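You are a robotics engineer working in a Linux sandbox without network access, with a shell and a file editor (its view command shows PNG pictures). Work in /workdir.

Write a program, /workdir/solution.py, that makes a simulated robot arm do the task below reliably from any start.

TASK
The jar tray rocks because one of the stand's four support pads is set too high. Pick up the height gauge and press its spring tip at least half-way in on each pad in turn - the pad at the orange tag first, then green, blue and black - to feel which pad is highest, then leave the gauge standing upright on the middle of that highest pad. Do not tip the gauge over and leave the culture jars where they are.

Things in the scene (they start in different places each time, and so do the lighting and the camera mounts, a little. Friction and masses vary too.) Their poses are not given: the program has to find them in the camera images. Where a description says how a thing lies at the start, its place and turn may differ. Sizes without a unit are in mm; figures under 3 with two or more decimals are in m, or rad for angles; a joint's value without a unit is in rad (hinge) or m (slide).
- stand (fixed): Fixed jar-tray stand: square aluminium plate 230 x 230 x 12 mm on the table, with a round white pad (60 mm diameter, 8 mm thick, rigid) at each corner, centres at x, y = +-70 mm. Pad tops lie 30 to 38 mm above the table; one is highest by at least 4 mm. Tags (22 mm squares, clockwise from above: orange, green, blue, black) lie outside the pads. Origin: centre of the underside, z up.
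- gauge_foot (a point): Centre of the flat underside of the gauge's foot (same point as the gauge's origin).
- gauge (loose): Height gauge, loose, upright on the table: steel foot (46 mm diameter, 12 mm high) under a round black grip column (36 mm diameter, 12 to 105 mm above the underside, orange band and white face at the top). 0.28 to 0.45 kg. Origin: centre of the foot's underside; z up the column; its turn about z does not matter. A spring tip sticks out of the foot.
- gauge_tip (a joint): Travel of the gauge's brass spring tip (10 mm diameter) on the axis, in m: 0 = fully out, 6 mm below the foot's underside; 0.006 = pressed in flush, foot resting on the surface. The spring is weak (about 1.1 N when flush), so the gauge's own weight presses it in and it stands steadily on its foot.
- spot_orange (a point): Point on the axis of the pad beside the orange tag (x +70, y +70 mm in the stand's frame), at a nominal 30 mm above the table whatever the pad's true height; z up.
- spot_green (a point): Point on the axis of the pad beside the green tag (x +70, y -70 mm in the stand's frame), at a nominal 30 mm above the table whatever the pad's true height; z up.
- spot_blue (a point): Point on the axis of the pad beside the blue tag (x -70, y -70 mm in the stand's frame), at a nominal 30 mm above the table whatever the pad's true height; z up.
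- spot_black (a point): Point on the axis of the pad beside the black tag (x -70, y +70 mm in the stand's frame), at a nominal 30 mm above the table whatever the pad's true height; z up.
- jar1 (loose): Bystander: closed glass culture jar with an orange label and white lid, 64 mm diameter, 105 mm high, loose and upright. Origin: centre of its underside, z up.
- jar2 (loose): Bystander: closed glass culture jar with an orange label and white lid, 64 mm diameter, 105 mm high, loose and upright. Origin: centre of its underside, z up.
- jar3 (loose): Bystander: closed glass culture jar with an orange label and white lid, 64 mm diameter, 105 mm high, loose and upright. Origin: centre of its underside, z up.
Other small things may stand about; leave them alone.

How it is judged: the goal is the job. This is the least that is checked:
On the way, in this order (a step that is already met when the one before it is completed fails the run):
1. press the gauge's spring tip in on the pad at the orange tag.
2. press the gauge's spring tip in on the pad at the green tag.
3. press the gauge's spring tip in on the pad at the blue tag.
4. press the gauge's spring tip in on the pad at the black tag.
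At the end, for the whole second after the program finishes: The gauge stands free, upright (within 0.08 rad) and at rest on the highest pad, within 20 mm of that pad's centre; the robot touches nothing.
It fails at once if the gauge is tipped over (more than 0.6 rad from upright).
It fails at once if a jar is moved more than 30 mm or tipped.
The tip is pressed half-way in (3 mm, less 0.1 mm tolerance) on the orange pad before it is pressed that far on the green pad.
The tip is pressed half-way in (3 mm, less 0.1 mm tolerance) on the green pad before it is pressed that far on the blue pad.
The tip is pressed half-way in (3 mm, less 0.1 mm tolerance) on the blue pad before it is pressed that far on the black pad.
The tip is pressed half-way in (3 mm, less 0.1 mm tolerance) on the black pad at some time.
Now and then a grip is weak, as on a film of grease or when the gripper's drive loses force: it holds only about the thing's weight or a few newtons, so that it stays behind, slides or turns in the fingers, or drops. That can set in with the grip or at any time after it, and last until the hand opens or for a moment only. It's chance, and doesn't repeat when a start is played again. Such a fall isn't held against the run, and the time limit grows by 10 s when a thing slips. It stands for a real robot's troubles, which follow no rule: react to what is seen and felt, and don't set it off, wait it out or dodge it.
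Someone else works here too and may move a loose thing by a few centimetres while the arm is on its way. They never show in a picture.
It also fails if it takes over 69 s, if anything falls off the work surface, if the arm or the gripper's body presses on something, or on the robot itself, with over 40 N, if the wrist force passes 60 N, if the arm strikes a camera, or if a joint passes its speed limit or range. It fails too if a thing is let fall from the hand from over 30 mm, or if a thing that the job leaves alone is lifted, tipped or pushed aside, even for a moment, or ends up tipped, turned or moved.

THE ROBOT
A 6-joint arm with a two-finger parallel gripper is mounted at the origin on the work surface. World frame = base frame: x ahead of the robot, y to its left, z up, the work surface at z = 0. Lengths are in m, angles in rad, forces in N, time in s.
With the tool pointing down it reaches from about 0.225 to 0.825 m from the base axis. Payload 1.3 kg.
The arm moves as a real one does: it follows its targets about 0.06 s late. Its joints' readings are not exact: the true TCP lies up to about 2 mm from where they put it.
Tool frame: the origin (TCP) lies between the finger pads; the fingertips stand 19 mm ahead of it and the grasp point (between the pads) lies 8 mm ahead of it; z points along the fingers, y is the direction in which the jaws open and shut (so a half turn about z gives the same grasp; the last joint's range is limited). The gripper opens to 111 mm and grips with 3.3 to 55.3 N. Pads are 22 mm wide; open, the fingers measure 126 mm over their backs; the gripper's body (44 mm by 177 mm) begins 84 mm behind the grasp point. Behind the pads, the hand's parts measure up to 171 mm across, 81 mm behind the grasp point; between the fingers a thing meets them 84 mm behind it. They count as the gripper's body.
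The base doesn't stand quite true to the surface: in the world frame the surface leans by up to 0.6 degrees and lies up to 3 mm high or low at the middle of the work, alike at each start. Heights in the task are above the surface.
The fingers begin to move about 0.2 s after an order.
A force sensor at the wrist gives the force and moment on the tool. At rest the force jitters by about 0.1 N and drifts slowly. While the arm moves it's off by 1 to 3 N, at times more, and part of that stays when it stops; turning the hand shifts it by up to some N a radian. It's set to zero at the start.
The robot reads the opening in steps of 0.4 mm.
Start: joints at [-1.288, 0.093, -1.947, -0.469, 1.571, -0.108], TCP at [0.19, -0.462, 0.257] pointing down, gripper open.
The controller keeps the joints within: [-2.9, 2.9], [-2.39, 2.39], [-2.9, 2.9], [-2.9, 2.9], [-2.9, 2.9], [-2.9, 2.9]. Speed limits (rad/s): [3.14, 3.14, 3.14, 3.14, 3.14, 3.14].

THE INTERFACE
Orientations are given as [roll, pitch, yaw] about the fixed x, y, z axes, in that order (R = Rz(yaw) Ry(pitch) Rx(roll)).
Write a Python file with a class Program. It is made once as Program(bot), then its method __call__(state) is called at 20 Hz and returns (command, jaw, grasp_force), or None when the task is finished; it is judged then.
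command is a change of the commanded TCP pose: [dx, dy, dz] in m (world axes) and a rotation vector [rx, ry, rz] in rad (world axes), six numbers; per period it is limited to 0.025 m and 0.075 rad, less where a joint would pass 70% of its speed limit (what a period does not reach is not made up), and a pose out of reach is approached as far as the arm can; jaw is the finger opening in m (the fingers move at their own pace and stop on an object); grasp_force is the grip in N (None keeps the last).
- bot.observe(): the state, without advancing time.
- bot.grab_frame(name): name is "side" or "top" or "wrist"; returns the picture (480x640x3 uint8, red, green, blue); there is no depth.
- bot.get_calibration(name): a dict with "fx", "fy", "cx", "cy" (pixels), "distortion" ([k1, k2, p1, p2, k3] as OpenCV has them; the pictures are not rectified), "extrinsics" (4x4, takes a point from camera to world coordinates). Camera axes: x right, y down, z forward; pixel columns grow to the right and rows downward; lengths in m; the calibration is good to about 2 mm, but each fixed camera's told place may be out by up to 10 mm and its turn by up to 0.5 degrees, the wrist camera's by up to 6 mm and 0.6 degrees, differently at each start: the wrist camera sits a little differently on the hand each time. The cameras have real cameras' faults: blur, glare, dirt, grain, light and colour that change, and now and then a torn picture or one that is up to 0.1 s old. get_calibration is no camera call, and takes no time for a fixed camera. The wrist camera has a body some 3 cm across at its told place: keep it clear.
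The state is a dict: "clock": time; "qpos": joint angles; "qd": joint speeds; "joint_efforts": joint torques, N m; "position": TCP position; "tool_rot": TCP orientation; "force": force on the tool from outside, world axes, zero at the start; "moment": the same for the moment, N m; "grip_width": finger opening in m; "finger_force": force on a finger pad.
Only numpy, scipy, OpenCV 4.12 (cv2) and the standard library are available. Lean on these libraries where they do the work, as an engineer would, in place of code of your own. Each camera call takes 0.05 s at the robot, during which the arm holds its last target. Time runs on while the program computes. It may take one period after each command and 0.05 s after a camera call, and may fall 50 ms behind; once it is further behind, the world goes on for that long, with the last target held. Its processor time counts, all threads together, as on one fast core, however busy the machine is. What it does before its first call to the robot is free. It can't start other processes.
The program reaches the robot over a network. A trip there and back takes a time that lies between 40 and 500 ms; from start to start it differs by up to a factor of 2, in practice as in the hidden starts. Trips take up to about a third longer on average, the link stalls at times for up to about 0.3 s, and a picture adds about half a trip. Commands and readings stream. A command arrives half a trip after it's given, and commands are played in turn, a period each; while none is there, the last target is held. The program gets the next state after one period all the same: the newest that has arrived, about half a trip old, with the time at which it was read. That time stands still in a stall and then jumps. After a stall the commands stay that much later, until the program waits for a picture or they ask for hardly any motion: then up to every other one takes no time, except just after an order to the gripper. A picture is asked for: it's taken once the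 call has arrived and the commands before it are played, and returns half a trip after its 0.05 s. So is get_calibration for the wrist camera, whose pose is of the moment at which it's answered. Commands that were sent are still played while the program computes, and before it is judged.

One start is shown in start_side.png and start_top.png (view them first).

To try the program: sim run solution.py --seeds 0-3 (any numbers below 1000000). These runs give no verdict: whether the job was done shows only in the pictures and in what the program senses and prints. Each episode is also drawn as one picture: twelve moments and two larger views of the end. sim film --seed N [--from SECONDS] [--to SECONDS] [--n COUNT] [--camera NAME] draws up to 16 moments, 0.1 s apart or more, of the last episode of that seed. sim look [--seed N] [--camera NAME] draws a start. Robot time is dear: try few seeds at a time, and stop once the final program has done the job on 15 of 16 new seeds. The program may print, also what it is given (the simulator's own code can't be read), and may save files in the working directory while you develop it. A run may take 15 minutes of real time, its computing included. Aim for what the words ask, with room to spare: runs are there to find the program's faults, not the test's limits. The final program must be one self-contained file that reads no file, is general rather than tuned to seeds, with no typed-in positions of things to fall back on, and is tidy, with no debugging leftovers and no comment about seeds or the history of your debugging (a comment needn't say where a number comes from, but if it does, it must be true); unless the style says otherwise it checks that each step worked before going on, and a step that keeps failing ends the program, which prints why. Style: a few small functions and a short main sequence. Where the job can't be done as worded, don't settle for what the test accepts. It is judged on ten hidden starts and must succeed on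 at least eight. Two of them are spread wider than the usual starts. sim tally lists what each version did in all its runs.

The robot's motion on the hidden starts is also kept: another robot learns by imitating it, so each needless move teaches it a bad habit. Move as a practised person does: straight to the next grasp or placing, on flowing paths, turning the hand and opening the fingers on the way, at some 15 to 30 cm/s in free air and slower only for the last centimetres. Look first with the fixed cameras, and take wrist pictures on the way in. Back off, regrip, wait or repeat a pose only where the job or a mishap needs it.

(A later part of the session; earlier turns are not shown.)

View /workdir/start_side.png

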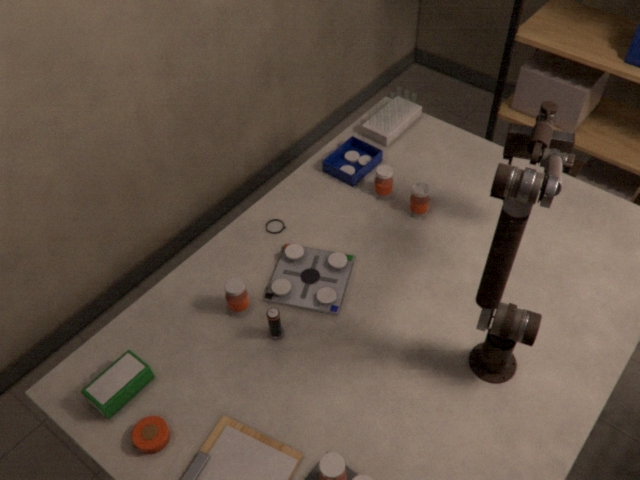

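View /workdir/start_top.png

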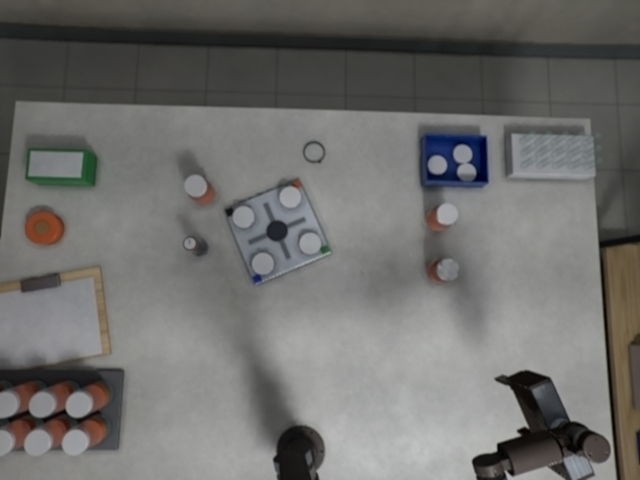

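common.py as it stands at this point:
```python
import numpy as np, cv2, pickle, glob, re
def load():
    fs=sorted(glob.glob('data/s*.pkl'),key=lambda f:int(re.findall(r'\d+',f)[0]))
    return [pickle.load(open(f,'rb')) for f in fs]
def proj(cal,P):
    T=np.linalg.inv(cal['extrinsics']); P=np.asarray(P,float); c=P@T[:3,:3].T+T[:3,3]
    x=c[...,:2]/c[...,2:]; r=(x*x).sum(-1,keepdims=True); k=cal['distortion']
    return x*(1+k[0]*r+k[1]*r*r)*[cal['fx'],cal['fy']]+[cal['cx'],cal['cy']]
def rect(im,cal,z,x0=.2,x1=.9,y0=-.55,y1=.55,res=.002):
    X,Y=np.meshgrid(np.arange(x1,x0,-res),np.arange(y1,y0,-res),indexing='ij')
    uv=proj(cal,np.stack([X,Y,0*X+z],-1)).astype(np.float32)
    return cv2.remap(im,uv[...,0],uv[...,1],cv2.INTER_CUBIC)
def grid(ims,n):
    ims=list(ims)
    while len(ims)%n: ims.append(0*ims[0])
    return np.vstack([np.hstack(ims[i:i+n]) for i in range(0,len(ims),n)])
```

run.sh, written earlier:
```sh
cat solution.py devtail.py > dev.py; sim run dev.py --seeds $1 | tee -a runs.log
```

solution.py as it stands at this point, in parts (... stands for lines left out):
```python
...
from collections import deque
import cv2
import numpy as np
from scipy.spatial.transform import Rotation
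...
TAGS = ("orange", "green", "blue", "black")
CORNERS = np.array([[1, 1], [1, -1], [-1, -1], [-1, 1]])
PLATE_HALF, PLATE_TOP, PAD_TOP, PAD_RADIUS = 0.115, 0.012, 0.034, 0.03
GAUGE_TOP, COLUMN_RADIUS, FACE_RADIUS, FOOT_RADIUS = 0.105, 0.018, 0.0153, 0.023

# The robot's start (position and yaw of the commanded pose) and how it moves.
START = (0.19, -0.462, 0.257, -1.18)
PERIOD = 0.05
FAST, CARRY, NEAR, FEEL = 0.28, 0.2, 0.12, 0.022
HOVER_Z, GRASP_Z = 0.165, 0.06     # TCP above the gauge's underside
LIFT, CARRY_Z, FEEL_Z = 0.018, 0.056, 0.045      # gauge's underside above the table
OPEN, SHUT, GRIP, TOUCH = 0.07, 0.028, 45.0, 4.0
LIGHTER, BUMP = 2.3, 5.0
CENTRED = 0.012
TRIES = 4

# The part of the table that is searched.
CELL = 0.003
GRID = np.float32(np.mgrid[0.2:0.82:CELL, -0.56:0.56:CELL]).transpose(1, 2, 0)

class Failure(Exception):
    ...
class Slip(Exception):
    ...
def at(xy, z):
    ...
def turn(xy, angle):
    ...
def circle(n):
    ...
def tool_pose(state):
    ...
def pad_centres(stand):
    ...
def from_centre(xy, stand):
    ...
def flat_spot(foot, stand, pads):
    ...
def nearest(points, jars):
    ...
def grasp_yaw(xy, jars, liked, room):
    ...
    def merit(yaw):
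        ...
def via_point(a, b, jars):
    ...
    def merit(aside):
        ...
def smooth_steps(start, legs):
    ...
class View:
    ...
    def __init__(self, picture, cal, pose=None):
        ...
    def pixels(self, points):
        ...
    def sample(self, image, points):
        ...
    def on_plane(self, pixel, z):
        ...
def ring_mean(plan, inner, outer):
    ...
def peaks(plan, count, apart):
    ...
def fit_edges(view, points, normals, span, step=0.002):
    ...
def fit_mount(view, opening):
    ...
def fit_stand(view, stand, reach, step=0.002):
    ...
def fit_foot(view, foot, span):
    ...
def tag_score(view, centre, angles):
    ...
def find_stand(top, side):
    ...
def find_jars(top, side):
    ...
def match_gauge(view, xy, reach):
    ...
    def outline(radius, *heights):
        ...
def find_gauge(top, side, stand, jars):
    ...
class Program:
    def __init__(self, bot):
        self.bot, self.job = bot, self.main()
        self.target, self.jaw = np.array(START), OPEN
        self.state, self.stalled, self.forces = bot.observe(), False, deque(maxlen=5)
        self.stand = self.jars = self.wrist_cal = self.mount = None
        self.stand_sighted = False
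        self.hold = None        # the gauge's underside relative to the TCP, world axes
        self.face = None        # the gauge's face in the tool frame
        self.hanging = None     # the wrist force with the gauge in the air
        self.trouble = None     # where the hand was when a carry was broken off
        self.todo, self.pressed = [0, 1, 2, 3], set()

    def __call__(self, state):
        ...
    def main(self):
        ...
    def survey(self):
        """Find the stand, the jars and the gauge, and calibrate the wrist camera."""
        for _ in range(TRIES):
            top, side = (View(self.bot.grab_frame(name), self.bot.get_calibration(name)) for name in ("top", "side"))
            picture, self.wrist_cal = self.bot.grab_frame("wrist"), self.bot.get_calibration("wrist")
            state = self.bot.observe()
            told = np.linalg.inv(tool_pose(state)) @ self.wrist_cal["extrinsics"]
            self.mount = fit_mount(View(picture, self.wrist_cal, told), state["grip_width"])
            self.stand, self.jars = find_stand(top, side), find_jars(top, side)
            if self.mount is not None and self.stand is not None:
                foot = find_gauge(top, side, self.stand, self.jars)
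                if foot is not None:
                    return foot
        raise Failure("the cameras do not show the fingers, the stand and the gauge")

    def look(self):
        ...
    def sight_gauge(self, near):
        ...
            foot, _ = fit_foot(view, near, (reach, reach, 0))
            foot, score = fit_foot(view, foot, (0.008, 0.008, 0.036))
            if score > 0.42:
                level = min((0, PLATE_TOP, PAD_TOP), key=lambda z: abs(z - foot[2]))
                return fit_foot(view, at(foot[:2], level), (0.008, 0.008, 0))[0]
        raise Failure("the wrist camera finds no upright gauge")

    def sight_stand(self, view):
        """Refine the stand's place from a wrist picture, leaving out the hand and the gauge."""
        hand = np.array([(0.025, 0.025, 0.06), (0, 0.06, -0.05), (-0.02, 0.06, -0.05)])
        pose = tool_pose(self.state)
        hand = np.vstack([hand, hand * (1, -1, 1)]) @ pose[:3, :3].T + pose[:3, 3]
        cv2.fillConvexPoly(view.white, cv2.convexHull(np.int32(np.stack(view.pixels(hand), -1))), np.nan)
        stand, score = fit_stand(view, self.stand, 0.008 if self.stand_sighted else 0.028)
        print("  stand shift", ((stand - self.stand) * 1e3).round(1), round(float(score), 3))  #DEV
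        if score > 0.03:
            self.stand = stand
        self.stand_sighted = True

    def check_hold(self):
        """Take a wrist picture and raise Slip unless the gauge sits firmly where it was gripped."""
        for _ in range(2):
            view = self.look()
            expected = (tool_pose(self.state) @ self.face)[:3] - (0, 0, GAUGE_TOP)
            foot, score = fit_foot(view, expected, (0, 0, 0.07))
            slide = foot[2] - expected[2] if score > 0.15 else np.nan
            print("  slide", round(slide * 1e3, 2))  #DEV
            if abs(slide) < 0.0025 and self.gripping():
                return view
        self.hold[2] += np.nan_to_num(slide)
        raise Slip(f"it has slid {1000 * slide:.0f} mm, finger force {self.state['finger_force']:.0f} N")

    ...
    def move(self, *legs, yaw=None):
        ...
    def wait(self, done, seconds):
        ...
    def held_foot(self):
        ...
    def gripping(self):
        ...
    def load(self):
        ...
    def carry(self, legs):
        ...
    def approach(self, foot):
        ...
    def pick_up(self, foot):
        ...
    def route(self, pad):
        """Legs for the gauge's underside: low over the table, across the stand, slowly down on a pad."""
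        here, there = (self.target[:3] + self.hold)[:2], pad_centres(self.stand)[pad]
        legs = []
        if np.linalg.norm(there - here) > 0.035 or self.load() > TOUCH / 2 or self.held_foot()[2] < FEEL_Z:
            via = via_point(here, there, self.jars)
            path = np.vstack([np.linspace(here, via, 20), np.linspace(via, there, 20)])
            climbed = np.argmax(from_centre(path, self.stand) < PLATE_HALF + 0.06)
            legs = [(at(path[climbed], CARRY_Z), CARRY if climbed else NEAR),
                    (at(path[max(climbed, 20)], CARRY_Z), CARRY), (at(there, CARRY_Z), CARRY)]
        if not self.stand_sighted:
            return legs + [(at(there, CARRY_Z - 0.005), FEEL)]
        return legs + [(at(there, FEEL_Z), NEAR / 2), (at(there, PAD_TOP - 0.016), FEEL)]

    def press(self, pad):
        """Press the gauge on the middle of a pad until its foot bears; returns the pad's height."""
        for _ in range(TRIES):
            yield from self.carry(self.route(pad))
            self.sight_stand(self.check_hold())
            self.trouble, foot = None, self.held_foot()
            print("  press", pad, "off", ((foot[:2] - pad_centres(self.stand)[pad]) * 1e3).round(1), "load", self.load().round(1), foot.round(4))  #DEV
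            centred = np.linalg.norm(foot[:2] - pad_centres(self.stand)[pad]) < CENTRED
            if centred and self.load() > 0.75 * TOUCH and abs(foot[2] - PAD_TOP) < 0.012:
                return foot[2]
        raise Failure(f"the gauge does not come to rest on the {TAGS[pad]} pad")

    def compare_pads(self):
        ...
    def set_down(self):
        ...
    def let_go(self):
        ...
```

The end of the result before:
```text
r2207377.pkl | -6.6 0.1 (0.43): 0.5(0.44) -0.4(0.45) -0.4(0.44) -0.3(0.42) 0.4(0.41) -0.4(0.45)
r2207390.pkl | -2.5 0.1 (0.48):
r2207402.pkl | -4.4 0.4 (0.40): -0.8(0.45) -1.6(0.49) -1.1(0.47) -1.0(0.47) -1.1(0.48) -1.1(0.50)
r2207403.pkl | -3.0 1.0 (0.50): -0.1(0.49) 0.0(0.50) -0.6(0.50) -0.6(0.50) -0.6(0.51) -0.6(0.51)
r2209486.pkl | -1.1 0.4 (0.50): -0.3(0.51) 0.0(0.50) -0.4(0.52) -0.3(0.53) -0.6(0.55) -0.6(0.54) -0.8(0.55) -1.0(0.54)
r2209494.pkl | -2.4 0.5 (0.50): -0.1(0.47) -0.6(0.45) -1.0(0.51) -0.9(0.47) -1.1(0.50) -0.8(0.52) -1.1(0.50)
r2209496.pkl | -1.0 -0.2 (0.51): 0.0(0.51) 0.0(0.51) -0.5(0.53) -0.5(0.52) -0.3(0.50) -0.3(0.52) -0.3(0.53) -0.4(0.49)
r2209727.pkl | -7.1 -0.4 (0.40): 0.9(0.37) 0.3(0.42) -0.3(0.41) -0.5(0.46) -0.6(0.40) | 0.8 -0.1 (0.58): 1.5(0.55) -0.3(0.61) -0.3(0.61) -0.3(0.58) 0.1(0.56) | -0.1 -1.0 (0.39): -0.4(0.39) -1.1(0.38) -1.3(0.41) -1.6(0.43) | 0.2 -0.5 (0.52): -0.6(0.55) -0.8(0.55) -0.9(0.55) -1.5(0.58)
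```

```bash
cd /workdir; sh run.sh 3-10 | grep -v -e '    foot' -e drawn -e printed
```

```text
seed 3: ran (24.43 s, 0.11 s of it while the program computed)
  peaks (forces smoothed over 0.04 s; joint_speed as a share of its limit): {'wrist_N': 10.18, 'joint_speed': 0.23}; upsets: ['gauge was moved 25 mm at 3.2 s']
      stand [ 0.5397 -0.1033  0.5236] 1.94 0.22
      gauge [0.62244745 0.29955658 0.        ] 1.55
      hold [ -2.1   1.2 -60.8] [0.6112 0.3283 0.0608]
      slide 0.0
      slide 0.13
      stand shift [-4.4 10.9  0. ] 0.171
      press 0 off [  5.4 -10.9] load -0.5 [ 0.5688 -0.01    0.0544]
      slide -0.88
      stand shift [ 1.4 -0.4  0. ] 0.155
      press 0 off [ 2.9 -0.4] load 14.0 [5.677e-01 1.000e-04 3.230e-02]
    orange pad: 32.3 mm
      slide -0.63
      stand shift [-2.  -0.9  0. ] 0.044
      press 1 off [ 6.3 -1.7] load 11.5 [ 0.6391 -0.1233  0.0385]
    green pad: 38.5 mm
      slide -0.25
      stand shift [4.1 3.  0. ] 0.067
      press 2 off [-0.3 -4.3] load 12.0 [ 0.5154 -0.1929  0.0313]
    blue pad: 31.3 mm
      slide 0.0
      stand shift [-1.2 -2.8  0. ] 0.134
      press 3 off [4.5 0.8] load 12.8 [ 0.4489 -0.0692  0.0311]
    black pad: 31.1 mm
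      slide 0.5
      stand shift [-2.  -0.4  0. ] 0.046
      press 1 off [3.9 0.4] load 4.7 [ 0.6376 -0.1213  0.0386]
    green pad: 38.6 mm
    The gauge stands on the green pad, 4 mm from its centre.
    LOG ex/r2211160.pkl
seed 4: ran (24.57 s, 0.11 s of it while the program computed)
  peaks (forces smoothed over 0.04 s; joint_speed as a share of its limit): {'wrist_N': 11.31, 'joint_speed': 0.29}
      stand [ 0.5259 -0.0663  3.6477] 1.92 0.21
      gauge [0.40829519 0.35215646 0.        ] 1.75
      hold [  0.9  -0.3 -60.6] [0.4129 0.3483 0.0606]
      slide 0.13
      slide 2.25
      stand shift [ 7.8 -4.2  0. ] 0.172
      press 0 off [-7.5  4.9] load 0.3 [ 0.4988 -0.1562  0.0511]
      slide -0.25
      stand shift [ 1.2 -0.4  0. ] 0.139
      press 0 off [ 3.3 -1.1] load 10.5 [ 0.5109 -0.1626  0.0399]
    orange pad: 39.9 mm
      slide 0.13
      stand shift [-0.5 -1.   0. ] 0.217
      press 1 off [5.  0.9] load 16.3 [ 0.4442 -0.0391  0.0321]
    green pad: 32.1 mm
      slide 1.38
      stand shift [1.5 2.1 0. ] 0.096
      press 2 off [ 2.8 -2.4] load 12.5 [0.566  0.0275 0.0327]
    blue pad: 32.7 mm
      slide -0.13
      stand shift [-4.4 -0.3  0. ] 0.045
      press 3 off [ 8.2 -1.1] load 12.3 [ 0.6349 -0.0939  0.0333]
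    black pad: 33.3 mm
      slide 0.25
      stand shift [ 3.4 -0.6  0. ] 0.144
      press 0 off [0.3 0.3] load 12.1 [ 0.5079 -0.161   0.0398]
    orange pad: 39.8 mm
    The gauge stands on the orange pad, 3 mm from its centre.
    LOG ex/r2211163.pkl
seed 5: ran (21.73 s, 0.18 s of it while the program computed)
  peaks (forces smoothed over 0.04 s; joint_speed as a share of its limit): {'wrist_N': 16.21, 'joint_speed': 0.22}
      stand [ 0.5354 -0.0661  4.9393] 1.84 0.22
      gauge [0.58989731 0.23312056 0.        ] 1.75
      hold [ -0.8  -0.1 -60.7] [0.5886 0.2349 0.0607]
      slide 0.25
      slide 1.0
      stand shift [ 1.  -1.4  0. ] 0.058
      press 0 off [-0.7  2. ] load -0.3 [ 0.6212 -0.1155  0.0512]
      slide -1.25
      stand shift [2.9 0.8 0. ] 0.053
      press 0 off [ 0.8 -1. ] load 12.3 [ 0.6256 -0.1178  0.032 ]
    orange pad: 32.0 mm
      slide 0.75
      stand shift [-1.4 -1.4  0. ] 0.16
      press 1 off [5.1 0.2] load 14.2 [ 0.492  -0.1495  0.0322]
    green pad: 32.2 mm
      slide -1.0
      stand shift [-1.8 -1.3  0. ] 0.187
      press 2 off [7.2 0.6] load 19.9 [ 0.461  -0.0139  0.0314]
    blue pad: 31.4 mm
      slide -1.25
      stand shift [-5.  -0.9  0. ] 0.056
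      press 3 off [8.2 0.6] load 7.0 [0.5933 0.0168 0.0376]
    black pad: 37.6 mm
    The gauge stands on the black pad, 7 mm from its centre.
    LOG ex/r2211113.pkl
seed 6: ran (24.42 s, 0.11 s of it while the program computed)
  peaks (forces smoothed over 0.04 s; joint_speed as a share of its limit): {'wrist_N': 21.38, 'joint_speed': 0.44}
      stand [ 0.5011 -0.1421  5.4978] 1.89 0.21
      gauge [0.53175146 0.23794975 0.        ] 1.71
      hold [ -0.8  -0.1 -60.7] [0.5283 0.2393 0.0607]
      slide -0.5
      slide -1.13
      stand shift [-4.5  3.5  0. ] 0.034
      press 0 off [ 4.8 -4.3] load -0.3 [ 0.6055 -0.1421  0.0515]
      slide -0.88
      stand shift [0.1 0.1 0. ] 0.032
      press 0 off [ 2.7 -0.8] load 9.6 [ 0.6035 -0.1385  0.0327]
    orange pad: 32.7 mm
      slide -0.88
      stand shift [2.1 1.8 0. ] 0.132
      press 1 off [ 2.1 -3.5] load 15.6 [ 0.5061 -0.2385  0.0315]
    green pad: 31.5 mm
      slide -0.5
      stand shift [ 1.4 -2.3  0. ] 0.143
      press 2 off [2.3 1.7] load 13.7 [ 0.4086 -0.1365  0.0379]
    blue pad: 37.9 mm
      slide -2.0
      stand shift [-2.   0.6  0. ] 0.152
      press 3 off [ 8.1 -1. ] load 20.0 [ 0.5114 -0.0396  0.0308]
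    black pad: 30.8 mm
      slide -2.38
      stand shift [ 1.8 -0.4  0. ] 0.157
      press 2 off [ 4.6 -1.4] load 24.4 [ 0.4106 -0.1394  0.0379]
    blue pad: 37.9 mm
    The gauge stands on the blue pad, 4 mm from its centre.
    LOG ex/r2211145.pkl
seed 7: ran (24.0 s, 0.21 s of it while the program computed)
  peaks (forces smoothed over 0.04 s; joint_speed as a share of its limit): {'wrist_N': 11.39, 'joint_speed': 0.27}
      stand [0.5915 0.0693 4.5553] 2.0 0.2
      gauge [0.44877304 0.28693121 0.        ] 1.77
      hold [  0.4   0.6 -60.6] [0.4512 0.2842 0.0606]
      slide 0.75
      slide 0.0
      stand shift [-2.1 -2.4  0. ] 0.116
      press 0 off [2.4 4.7] load -0.4 [ 0.6528 -0.0037  0.0514]
      slide -0.25
      stand shift [0.9 1.5 0. ] 0.092
      press 0 off [ 1.8 -2.7] load 9.5 [ 0.6531 -0.0097  0.0324]
    orange pad: 32.4 mm
      slide -0.88
      stand shift [ 0.  -1.1  0. ] 0.135
      press 1 off [4.7 1. ] load 14.2 [0.5176 0.0148 0.032 ]
    green pad: 32.0 mm
      slide -0.75
      stand shift [-0.4 -0.5  0. ] 0.16
      press 2 off [ 5.6 -0.1] load 13.5 [0.5401 0.1515 0.0369]
    blue pad: 36.9 mm
      slide -0.63
      stand shift [-1.2  0.6  0. ] 0.066
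      press 3 off [ 5.2 -0.2] load 10.2 [0.6768 0.1301 0.0325]
    black pad: 32.5 mm
      slide -0.63
      stand shift [ 2.  -0.5  0. ] 0.15
      press 2 off [ 2. -0.] load 11.8 [0.5373 0.1517 0.0369]
    blue pad: 36.9 mm
    The gauge stands on the blue pad, 1 mm from its centre.
    LOG ex/r2211411.pkl
seed 8: ran (24.55 s, 0.12 s of it while the program computed)
  peaks (forces smoothed over 0.04 s; joint_speed as a share of its limit): {'wrist_N': 14.2, 'joint_speed': 0.31}; upsets: ['gauge was moved 16 mm at 3.8 s']
      stand [ 0.5326 -0.0183  1.8151] 2.0 0.24
      gauge [0.49952907 0.29580502 0.        ] 1.79
      hold [ -0.5  -0.2 -60.7] [0.5118 0.3188 0.0607]
      slide 0.0
      slide 0.25
      stand shift [ 0.8 10.4  0. ] 0.207
      press 0 off [  0.1 -10.2] load -0.4 [0.4453 0.0274 0.0528]
      slide -0.75
      stand shift [ 1.4 -0.3  0. ] 0.188
      press 0 off [3.2 0.7] load 15.7 [0.4498 0.0381 0.0313]
    orange pad: 31.3 mm
      slide -1.38
      stand shift [-1.4  0.   0. ] 0.066
      press 1 off [5.8 0. ] load 11.0 [0.5869 0.0713 0.032 ]
    green pad: 32.0 mm
      slide -1.13
      stand shift [-0.4  0.5  0. ] 0.04
      press 2 off [ 5.4 -0.7] load 12.4 [ 0.62   -0.0648  0.0387]
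    blue pad: 38.7 mm
      slide -1.13
      stand shift [3.9 0.  0. ] 0.182
      press 3 off [ 1.5 -0.7] load 17.3 [ 0.4841 -0.0987  0.0315]
    black pad: 31.5 mm
      slide -0.38
      stand shift [-4.   0.3  0. ] 0.037
      press 2 off [9.  0.3] load 8.8 [ 0.6235 -0.0635  0.0388]
    blue pad: 38.8 mm
    The gauge stands on the blue pad, 7 mm from its centre.
    LOG ex/r2211441.pkl
seed 9: ran (23.67 s, 0.12 s of it while the program computed)
  peaks (forces smoothed over 0.04 s; joint_speed as a share of its limit): {'wrist_N': 11.41, 'joint_speed': 0.27}; upsets: ['gauge was moved 22 mm at 3.7 s']
      stand [0.5128 0.0222 1.7453] 1.89 0.2
      gauge [0.46836449 0.35523371 0.        ] 1.75
      hold [ -1.1   0.2 -60.8] [0.4476 0.3345 0.0608]
      slide 0.13
      slide -0.13
      stand shift [ -1.9 -14.8   0. ] 0.185
      press 0 off [ 2.8 13.6] load 0.0 [0.4233 0.089  0.0527]
      slide -0.13
      stand shift [ 2.1 -0.3  0. ] 0.173
      press 0 off [ 1.6 -0.7] load 12.3 [0.4242 0.0744 0.0386]
    orange pad: 38.6 mm
      slide -0.5
      stand shift [-1.  -0.4  0. ] 0.047
      press 1 off [5.5 0.7] load 11.5 [0.565  0.0998 0.0321]
    green pad: 32.1 mm
      slide -0.25
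      stand shift [-0.4  1.3  0. ] 0.032
      press 2 off [ 4.  -1.4] load 10.3 [ 0.5874 -0.0389  0.0332]
    blue pad: 33.2 mm
      slide 0.0
      stand shift [3. 0. 0.] 0.132
      press 3 off [ 0.8 -0.7] load 12.9 [ 0.4494 -0.0626  0.0314]
    black pad: 31.4 mm
      slide -0.25
      stand shift [-1.8 -1.1  0. ] 0.183
      press 0 off [6.1 2.2] load 14.6 [0.4286 0.0771 0.0386]
    orange pad: 38.6 mm
    The gauge stands on the orange pad, 6 mm from its centre.
    LOG ex/r2211450.pkl
seed 10: ran (25.77 s, 0.13 s of it while the program computed)
  peaks (forces smoothed over 0.04 s; joint_speed as a share of its limit): {'wrist_N': 10.73, 'joint_speed': 0.39}
      stand [ 0.5232 -0.1051  4.0841] 1.93 0.2
      gauge [0.55613097 0.40530282 0.        ] 1.79
      hold [  0.    0.2 -60.7] [0.5567 0.3991 0.0607]
      slide -0.5
      slide 0.0
      stand shift [ 4.2 -8.9  0. ] 0.136
      press 0 off [-4.1  9.2] load -0.3 [ 0.5361 -0.1925  0.0511]
      slide -0.13
      stand shift [ 0.4 -0.9  0. ] 0.095
      press 0 off [ 3.2 -1.4] load 11.4 [ 0.5438 -0.2039  0.0327]
    orange pad: 32.7 mm
      slide -0.38
      stand shift [0.1 0.4 0. ] 0.152
      press 1 off [ 3.6 -2.3] load 13.9 [ 0.431  -0.1222  0.0384]
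    green pad: 38.4 mm
      slide 0.0
      stand shift [-1.6 -0.6  0. ] 0.199
      press 2 off [5.1 0.1] load 9.9 [ 0.5132 -0.0071  0.0326]
    blue pad: 32.6 mm
      slide -0.25
      stand shift [-1.1  0.   0. ] 0.035
      press 3 off [5.  0.6] load 8.7 [ 0.6252 -0.0889  0.0334]
    black pad: 33.4 mm
      slide -0.25
      stand shift [2.9 0.9 0. ] 0.161
      press 1 off [ 0.7 -3.5] load 13.6 [ 0.4282 -0.1231  0.0384]
    green pad: 38.4 mm
    The gauge stands on the green pad, 4 mm from its centre.
    LOG ex/r2211474.pkl
8 run
```

```bash
cd /workdir; cat > t6.py <<'E'
from common import *
import sys,io,contextlib, solution as S
ims=[]
orig=S.fit_edges
def spy(view,points,normals,span,step=.002):
    global G; r=orig(view,points,normals,span,step); G=(points+r[0],r); 
    g=np.stack(np.meshgrid(np.arange(-14,15)*.002,np.arange(-14,15)*.002,[0]),-1).reshape(-1,3)
    sp=np.float32(g[:,None]+points); gap=np.float32(normals*.0012)
    rise=view.sample(view.white,sp+gap)-view.sample(view.white,sp-gap); sc=np.nan_to_num(rise/(abs(rise)+.25)).mean(1)
    far=np.linalg.norm(g-g[sc.argmax()],axis=1)>.007
    G+=(sc.max(),sc[far].max()); return r
S.fit_edges=spy
class B:
    def observe(s): return None
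for f in sorted(glob.glob('ex/r*.pkl'))[8:]:
    L,P,cal,mount,stand=pickle.load(open(f,'rb'))
    for n,im,_,st in P:
        if n!='wrist' or not .03<st['grip_width']<.04 or st['position'][2]<.088: continue
        p=S.Program(B()); p.state=st; p.stand=stand.copy()
        v=S.View(im,cal,S.tool_pose(st)@mount)
        with contextlib.redirect_stdout(io.StringIO()): p.sight_stand(v)
        if G[1][1]<float(sys.argv[1]):
            print(f,(G[1][0]*1e3).round(1),'%.3f %.3f %.3f'%(G[1][1],G[2],G[3]))
            o=((im/255)**.7*255).astype(np.uint8); o[np.isnan(v.white)]//=2
            for u,w in zip(*v.pixels(G[0])): cv2.circle(o,(int(u),int(w)),2,(255,0,0),-1)
            ims.append(o[...,::-1])
cv2.imwrite('m.png',cv2.resize(grid(ims[:12],4),None,fx=.75,fy=.75))
E
python3 t6.py .055; ls pics | tail -12
```

View /workdir/m.png

```text
ex/r2211113.pkl [8.1 3.5 0. ] 0.053 0.073 0.051
ex/r2211145.pkl [-3.4  0.1  0. ] 0.034 0.044 0.030
ex/r2211145.pkl [-3.3  0.2  0. ] 0.032 0.036 0.029
ex/r2211160.pkl [-0.9  0.1  0. ] 0.044 0.059 0.048
ex/r2211160.pkl [0. 0. 0.] 0.046 0.061 0.045
ex/r2211163.pkl [-3.4  0.6  0. ] 0.045 0.050 0.039
ex/r2211441.pkl [ 0.1 -0.2  0. ] 0.040 0.058 0.042
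ex/r2211441.pkl [0. 0. 0.] 0.037 0.054 0.046
ex/r2211450.pkl [-0.9 -0.1  0. ] 0.047 0.067 0.037
ex/r2211450.pkl [-1.2  1.1  0. ] 0.032 0.039 0.032
ex/r2211474.pkl [-2.9 -0.9  0. ] 0.035 0.042 0.022
film_33_8.png
film_33_9.png
look_1.png
look_2.png
look_3.png
look_4.png
look_5.png
look_6.png
look_7.png
look_8.png
look_9.png
part_0_0.png
```

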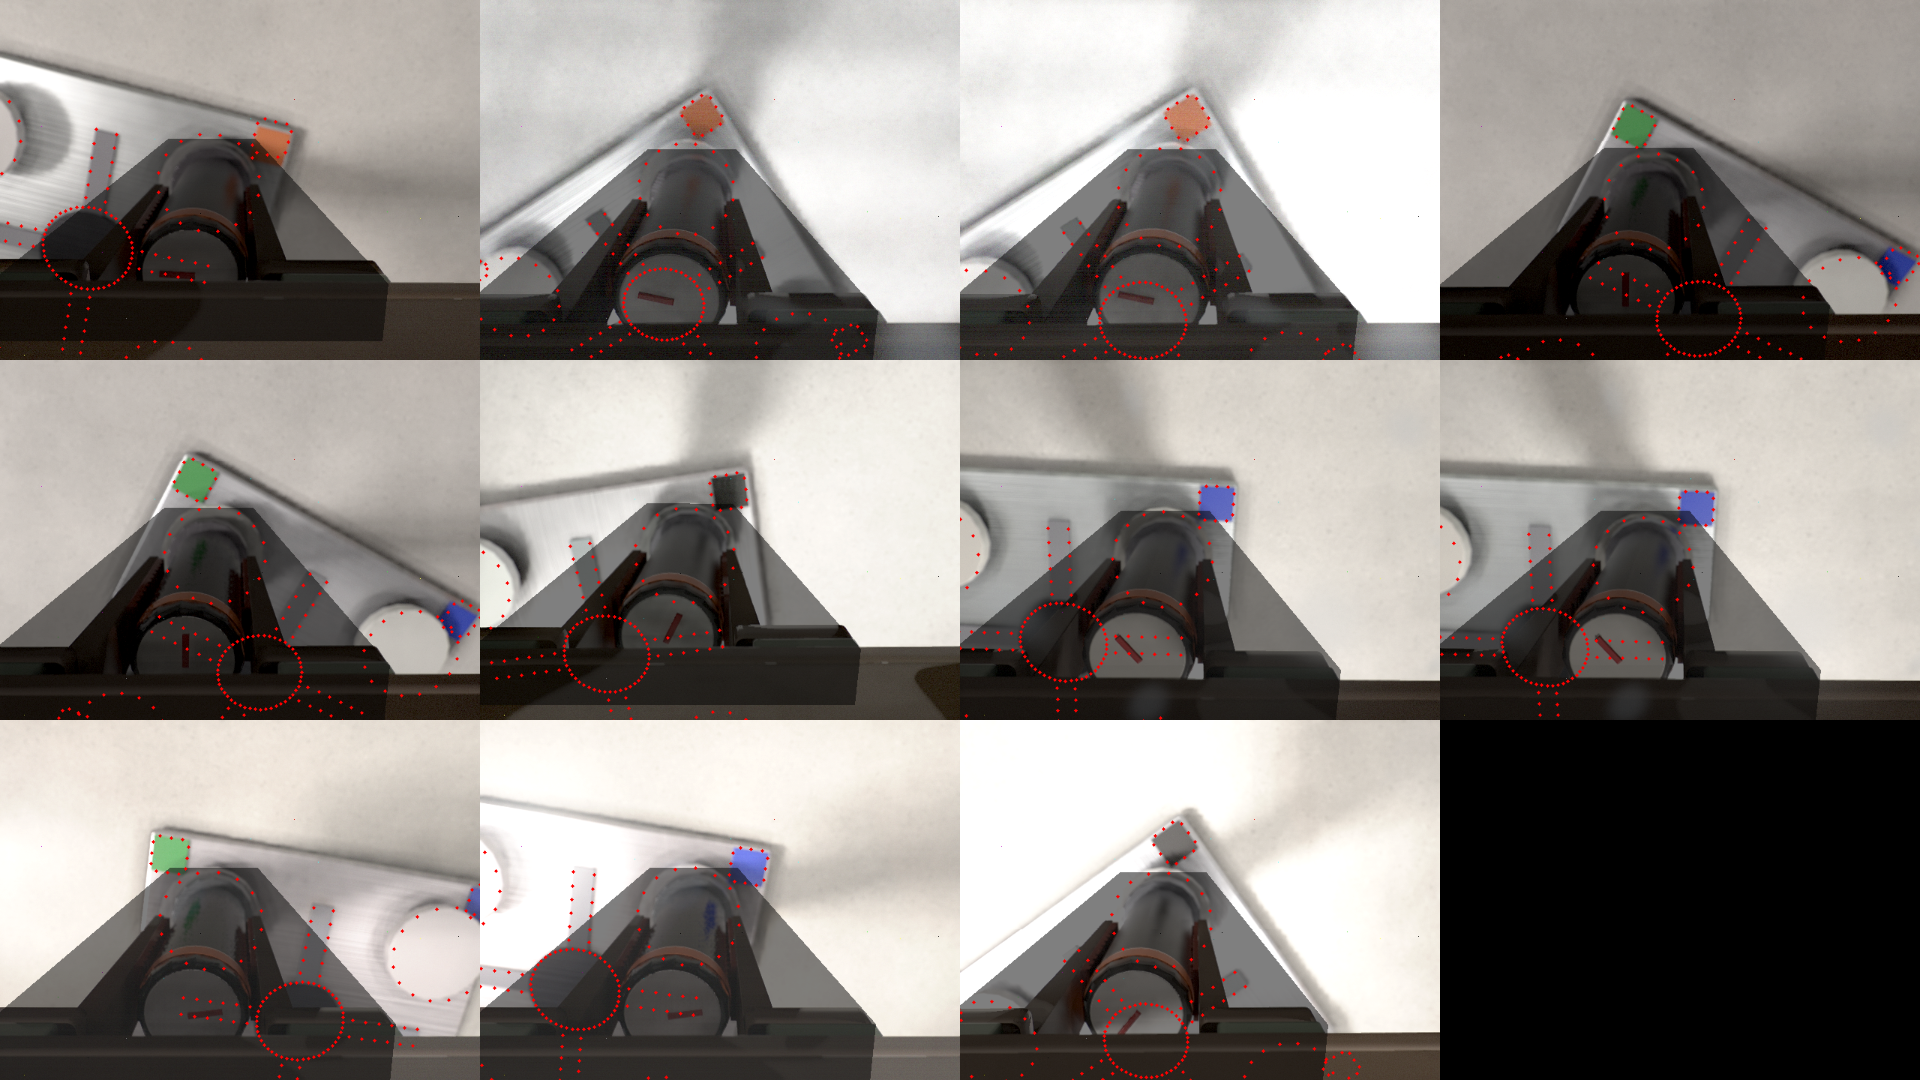

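```bash
cd /workdir; cat > ed.py <<'E'
s=open('solution.py').read()
def rep(a,b):
    global s
    assert a in s,a
    s=s.replace(a,b)
def fn(start,end,new):
    global s
    a=s.index(start); b=s.index(end,a+5); s=s[:a]+new+s[b:]
def save(): open('solution.py','w').write(s)
E
python3 - <<'E'
from ed import *
fn("    def sight_stand(","    def check_hold(",'''    def sight_stand(self, view):
        """Refine the stand's place from a wrist picture; the clearest pictures count most."""
        hand = np.array([(0.025, 0.025, 0.06), (0, 0.045, -0.05), (-0.04, 0.045, -0.05)])
        pose = tool_pose(self.state)
        u, v = view.pixels(np.vstack([hand, hand * (1, -1, 1)]) @ pose[:3, :3].T + pose[:3, 3])
        cv2.fillConvexPoly(view.white, cv2.convexHull(np.int32(np.c_[u, v])), np.nan)
        view.white[int(v[1]):] = np.nan
        self.sightings.append(fit_stand(view, self.sightings[0][0], 0.028))
        stands, scores = zip(*self.sightings)
        self.stand = np.average(stands, 0, np.power(scores, 4))
        print("  stand shift", ((stands[-1] - stands[0]) * 1e3).round(1), round(float(scores[-1]), 3), ((self.stand - stands[0]) * 1e3).round(1))  #DEV

''')
rep("        self.stand_sighted = False\n","        self.sightings = []     # the stand's places as seen, each with a score\n")
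rep("""                if foot is not None:
                    return foot
        raise Failure("the cam""","""                if foot is not None:
                    self.sightings = [(self.stand, 0.035)]
                    return foot
        raise Failure("the cam""")
rep("if not self.stand_sighted:","if len(self.sightings) == 1:")
rep("""            if abs(slide) < 0.0025 and self.gripping():
                return view
""","""            if abs(slide) < 0.004 and self.gripping():
                return view, slide - np.clip(slide, -GIVE, GIVE)
""")
rep('''        """Take a wrist picture and raise Slip unless the gauge sits firmly where it was gripped."""''','''        """Raise Slip unless the gauge sits firmly as gripped; returns the view and any slight creep."""''')
rep("            self.sight_stand(self.check_hold())\n","            view, creep = self.check_hold()\n            self.sight_stand(view)\n")
rep("                return foot[2]\n","                return foot[2] + creep\n")
rep("CENTRED = 0.012","CENTRED, GIVE = 0.012, 0.0015")
rep("0.12, 0.022","0.12, 0.02")
save()
E
cat > slip.py <<'E'

_Q = Program
class Program(_Q):
    t0 = None; done = False; mode = None
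    def __call__(s, st):
        if s.mode is None and s.stand is not None:
            s.mode = MODES[min(MODES, key=lambda k: abs(k[0]-s.stand[0])+abs(k[1]-s.stand[1]))]; print('MODE', s.mode)
        if s.t0 is None and st['finger_force'] > 30: s.t0 = st['clock']
        on = s.t0 is not None and not s.done and st['clock'] > s.t0 + s.mode[0]
        if on and (s.jaw == OPEN or st['clock'] > s.t0 + s.mode[0] + s.mode[1]): s.done, on = True, False; s.t1 = st['clock']
        if s.mode and s.mode[2] == 'grease' and (on or s.done and s.jaw != OPEN and st['clock'] < s.t1 + .6):
            st = dict(st, finger_force=45.0, grip_width=min(st['grip_width'], .0355))
        r = super().__call__(st)
        if r is None or not on: return r
        return (r[0], r[1], 3.3) if s.mode[2] == 'low' else (r[0], .0365, r[2])
E
cat > runslip.sh <<'E'
(cat solution.py devtail.py; echo "MODES=$2"; cat slip.py) > devs.py; sim run devs.py --seeds $1 | tee -a runs.log | grep -v -e '    foot' -e printed -e 'stand \[' -e 'gauge \[' 
E
sh runslip.sh 4-7 "{(.526,-.066):(0,99,'grease'),(.535,-.066):(1.6,99,'grease'),(.501,-.142):(5.6,99,'grease'),(.59,.07):(5.5,99,'drive')}"
```

```text
seed 4: ran (30.32 s, 0.17 s of it while the program computed)
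  peaks (forces smoothed over 0.04 s; joint_speed as a share of its limit): {'wrist_N': 6.19, 'joint_speed': 0.29}
    MODE (0, 99, 'grease')
      hold [  1.   -0.3 -60.6] [0.4129 0.3483 0.0606]
      slide -17.25
      slide -17.12
    Gripping anew at 7.8 s: it has slid -17 mm, finger force 0 N
      set down [0.413 0.349 0.   ] [0.413 0.349 0.   ] [0.413 0.349 0.   ]
      hold [  0.9  -0.2 -60.8] [0.4134 0.349  0.0608]
      slide 0.38
      slide 3.5
      stand shift [ 7.9 -4.9  0. ] 0.186 [ 7.9 -4.9  0. ]
      press 0 off [-7.8  4.6] load 0.0 [ 0.4987 -0.1571  0.0512]
      slide 0.13
      stand shift [ 8.5 -4.6  0. ] 0.144 [ 8.  -4.8 -0. ]
      press 0 off [ 4.5 -1.8] load 9.9 [ 0.5111 -0.1635  0.0398]
    orange pad: 39.8 mm
      slide 0.63
      stand shift [ 8.4 -5.7  0. ] 0.209 [ 8.2 -5.3 -0. ]
      press 1 off [3.  0.1] load 10.5 [ 0.4419 -0.0396  0.0319]
    green pad: 31.9 mm
      slide 3.5
      stand shift [ 7.4 -4.5  0. ] 0.111 [ 8.2 -5.3 -0. ]
      press 2 off [ 4.7 -1.4] load 10.6 [0.566  0.0268 0.0321]
    blue pad: 34.1 mm
      slide 3.75
      stand shift [ 8.5 -3.2  0. ] 0.046 [ 8.2 -5.3 -0. ]
      press 3 off [ 3.9 -0.8] load 10.6 [ 0.6331 -0.095   0.0322]
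    black pad: 34.5 mm
      slide 2.38
      stand shift [ 8.4 -4.5  0. ] 0.152 [ 8.2 -5.2 -0. ]
      press 0 off [4.5 0.2] load 10.6 [ 0.5113 -0.1618  0.0376]
    orange pad: 38.5 mm
    The gauge stands on the orange pad, 0 mm from its centre.
    LOG ex/r2212633.pkl
seed 5: ran (33.71 s, 0.12 s of it while the program computed)
  peaks (forces smoothed over 0.04 s; joint_speed as a share of its limit): {'wrist_N': 10.11, 'joint_speed': 0.54}
    MODE (1.6, 99, 'grease')
      hold [ -0.4   0.  -60.7] [0.5884 0.2347 0.0607]
      slide -0.63
      ALARM 8.5 [-0.1  1.4  2.5]
      slide -60.62
      slide -63.12
    Gripping anew at 8.8 s: it has slid -63 mm, finger force 0 N
      set down [ 0.602  0.082 -0.007] [ 0.604  0.101 -0.007] [0.606 0.106 0.   ]
      hold [ -4.2  -1.5 -60.8] [0.6061 0.1159 0.0608]
      slide 0.25
      slide -7.12
      slide -7.38
    Gripping anew at 16.4 s: it has slid -7 mm, finger force 45 N
      set down [ 0.621 -0.116  0.044] [ 0.621 -0.116  0.044] [ 0.621 -0.116  0.034]
      hold [ -0.3  -0.  -60.7] [ 0.6238 -0.1182  0.0947]
      slide -0.75
      slide -0.5
      stand shift [-1.9  0.1  0. ] 0.091 [-1.8  0.1 -0. ]
      press 0 off [ 2.9 -1.8] load 0.2 [ 0.622  -0.1179  0.0524]
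      slide -1.0
      stand shift [-0.6 -0.6  0. ] 0.078 [-1.4 -0.1 -0. ]
      press 0 off [ 1.8 -0.2] load 6.9 [ 0.6213 -0.1165  0.0339]
    orange pad: 33.9 mm
      slide 0.0
      stand shift [ 2.4 -2.3  0. ] 0.157 [ 1.8 -1.9  0. ]
      press 1 off [0.5 1.4] load 13.6 [ 0.4868 -0.1482  0.0341]
    green pad: 34.1 mm
      slide -1.25
      stand shift [ 0.5 -3.5  0. ] 0.186 [ 1.  -2.9  0. ]
      press 2 off [4.1 0.3] load 13.1 [ 0.4581 -0.0139  0.0334]
    blue pad: 33.4 mm
      slide -1.25
      stand shift [ 0.6 -2.6  0. ] 0.061 [ 1.  -2.9  0. ]
      press 3 off [ 3.8 -0.9] load 10.4 [0.5942 0.0165 0.0396]
    black pad: 39.6 mm
    The gauge stands on the black pad, 2 mm from its centre.
    LOG ex/r2212664.pkl
seed 6: ran (18.12 s, 0.22 s of it while the program computed)
  peaks (forces smoothed over 0.04 s; joint_speed as a share of its limit): {'wrist_N': 6.7, 'joint_speed': 0.44}
    MODE (5.6, 99, 'grease')
      hold [ -1.   -0.4 -60.7] [0.5284 0.2392 0.0607]
      slide -0.63
      slide -0.75
      stand shift [-4.2  3.8  0. ] 0.035 [-2.1  1.8  0. ]
      press 0 off [ 2.4 -2.6] load -0.3 [ 0.6055 -0.1421  0.0515]
      slide -1.13
      stand shift [2.  9.5 0. ] 0.023 [-1.7  2.4  0. ]
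      press 0 off [ 2.3 -1.4] load 9.2 [ 0.6057 -0.1402  0.0328]
    orange pad: 32.8 mm
      ALARM 12.6583 [1.2 0.5 2.4]
      slide -61.25
      slide -9.38
    Gripping anew at 13.0 s: it has slid -9 mm, finger force 0 N
      set down [ 0.536 -0.206  0.047] [ 0.565 -0.175  0.047] [ 0.554 -0.188  0.012]
    Stopped: the wrist camera finds no upright gauge
    LOG ex/r2212509.pkl
seed 7: ran (37.15 s, 0.12 s of it while the program computed)
  peaks (forces smoothed over 0.04 s; joint_speed as a share of its limit): {'wrist_N': 8.58, 'joint_speed': 0.27}
    MODE (5.5, 99, 'drive')
      hold [  0.4   0.8 -60.6] [0.4512 0.2843 0.0606]
      slide 0.38
      slide 0.75
      stand shift [-2.5 -2.1  0. ] 0.139 [-2.5 -2.1  0. ]
      press 0 off [2.8 4.5] load -0.2 [ 0.6528 -0.0037  0.0514]
      slide -0.38
      stand shift [-1.5 -1.1  0. ] 0.124 [-2.1 -1.7  0. ]
      press 0 off [ 2.7 -1.6] load 9.0 [ 0.6531 -0.0094  0.0322]
    orange pad: 32.2 mm
      ALARM 12.05 [-1.1 -0.   8.6]
      slide -5.0
      slide -10.75
    Gripping anew at 12.3 s: it has slid -11 mm, finger force 0 N
      set down [ 0.648 -0.008  0.031] [ 0.652 -0.009  0.031] [ 0.65  -0.008  0.034]
      hold [  0.6   0.5 -60.8] [ 0.6512 -0.0097  0.0948]
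      slide -16.38
      slide -16.75
    Gripping anew at 17.6 s: it has slid -17 mm, finger force 9 N
      set down [ 0.651 -0.009  0.034] [ 0.651 -0.009  0.034] [ 0.65  -0.008  0.034]
      hold [  0.7   0.4 -60.8] [ 0.6512 -0.01    0.0948]
      slide -0.13
      slide -0.63
      stand shift [-1.2 -1.9  0. ] 0.134 [-1.8 -1.8  0. ]
      press 1 off [ 2.9 -0.1] load 10.9 [0.5153 0.0139 0.0335]
    green pad: 33.5 mm
      slide -0.75
      stand shift [-2.1 -2.5  0. ] 0.16 [-1.9 -2.1  0. ]
      press 2 off [ 5.3 -1.2] load 12.2 [0.5395 0.1509 0.0385]
    blue pad: 38.5 mm
      slide -0.75
      stand shift [-2.9 -1.9  0. ] 0.064 [-2.  -2.1  0. ]
      press 3 off [4.6 0.3] load 12.2 [0.6771 0.1305 0.034 ]
    black pad: 34.0 mm
      slide -0.38
      stand shift [-1.2 -1.   0. ] 0.125 [-1.9 -1.9  0. ]
      press 0 off [ 2.7 -0.1] load 8.4 [ 0.6534 -0.0081  0.0339]
    orange pad: 33.9 mm
      slide -0.5
      stand shift [-1.2 -2.   0. ] 0.162 [-1.7 -2.   0. ]
      press 2 off [ 3.3 -2.4] load 8.7 [0.5377 0.1498 0.0385]
    blue pad: 38.5 mm
    The gauge stands on the blue pad, 2 mm from its centre.
    LOG ex/r2212726.pkl
seed 4 drawn, picture: /workdir/pics/film_37_4.png
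seed 5 drawn, picture: /workdir/pics/film_37_5.png
seed 6 drawn, picture: /workdir/pics/film_37_6.png
seed 7 drawn, picture: /workdir/pics/film_37_7.png
4 run
```

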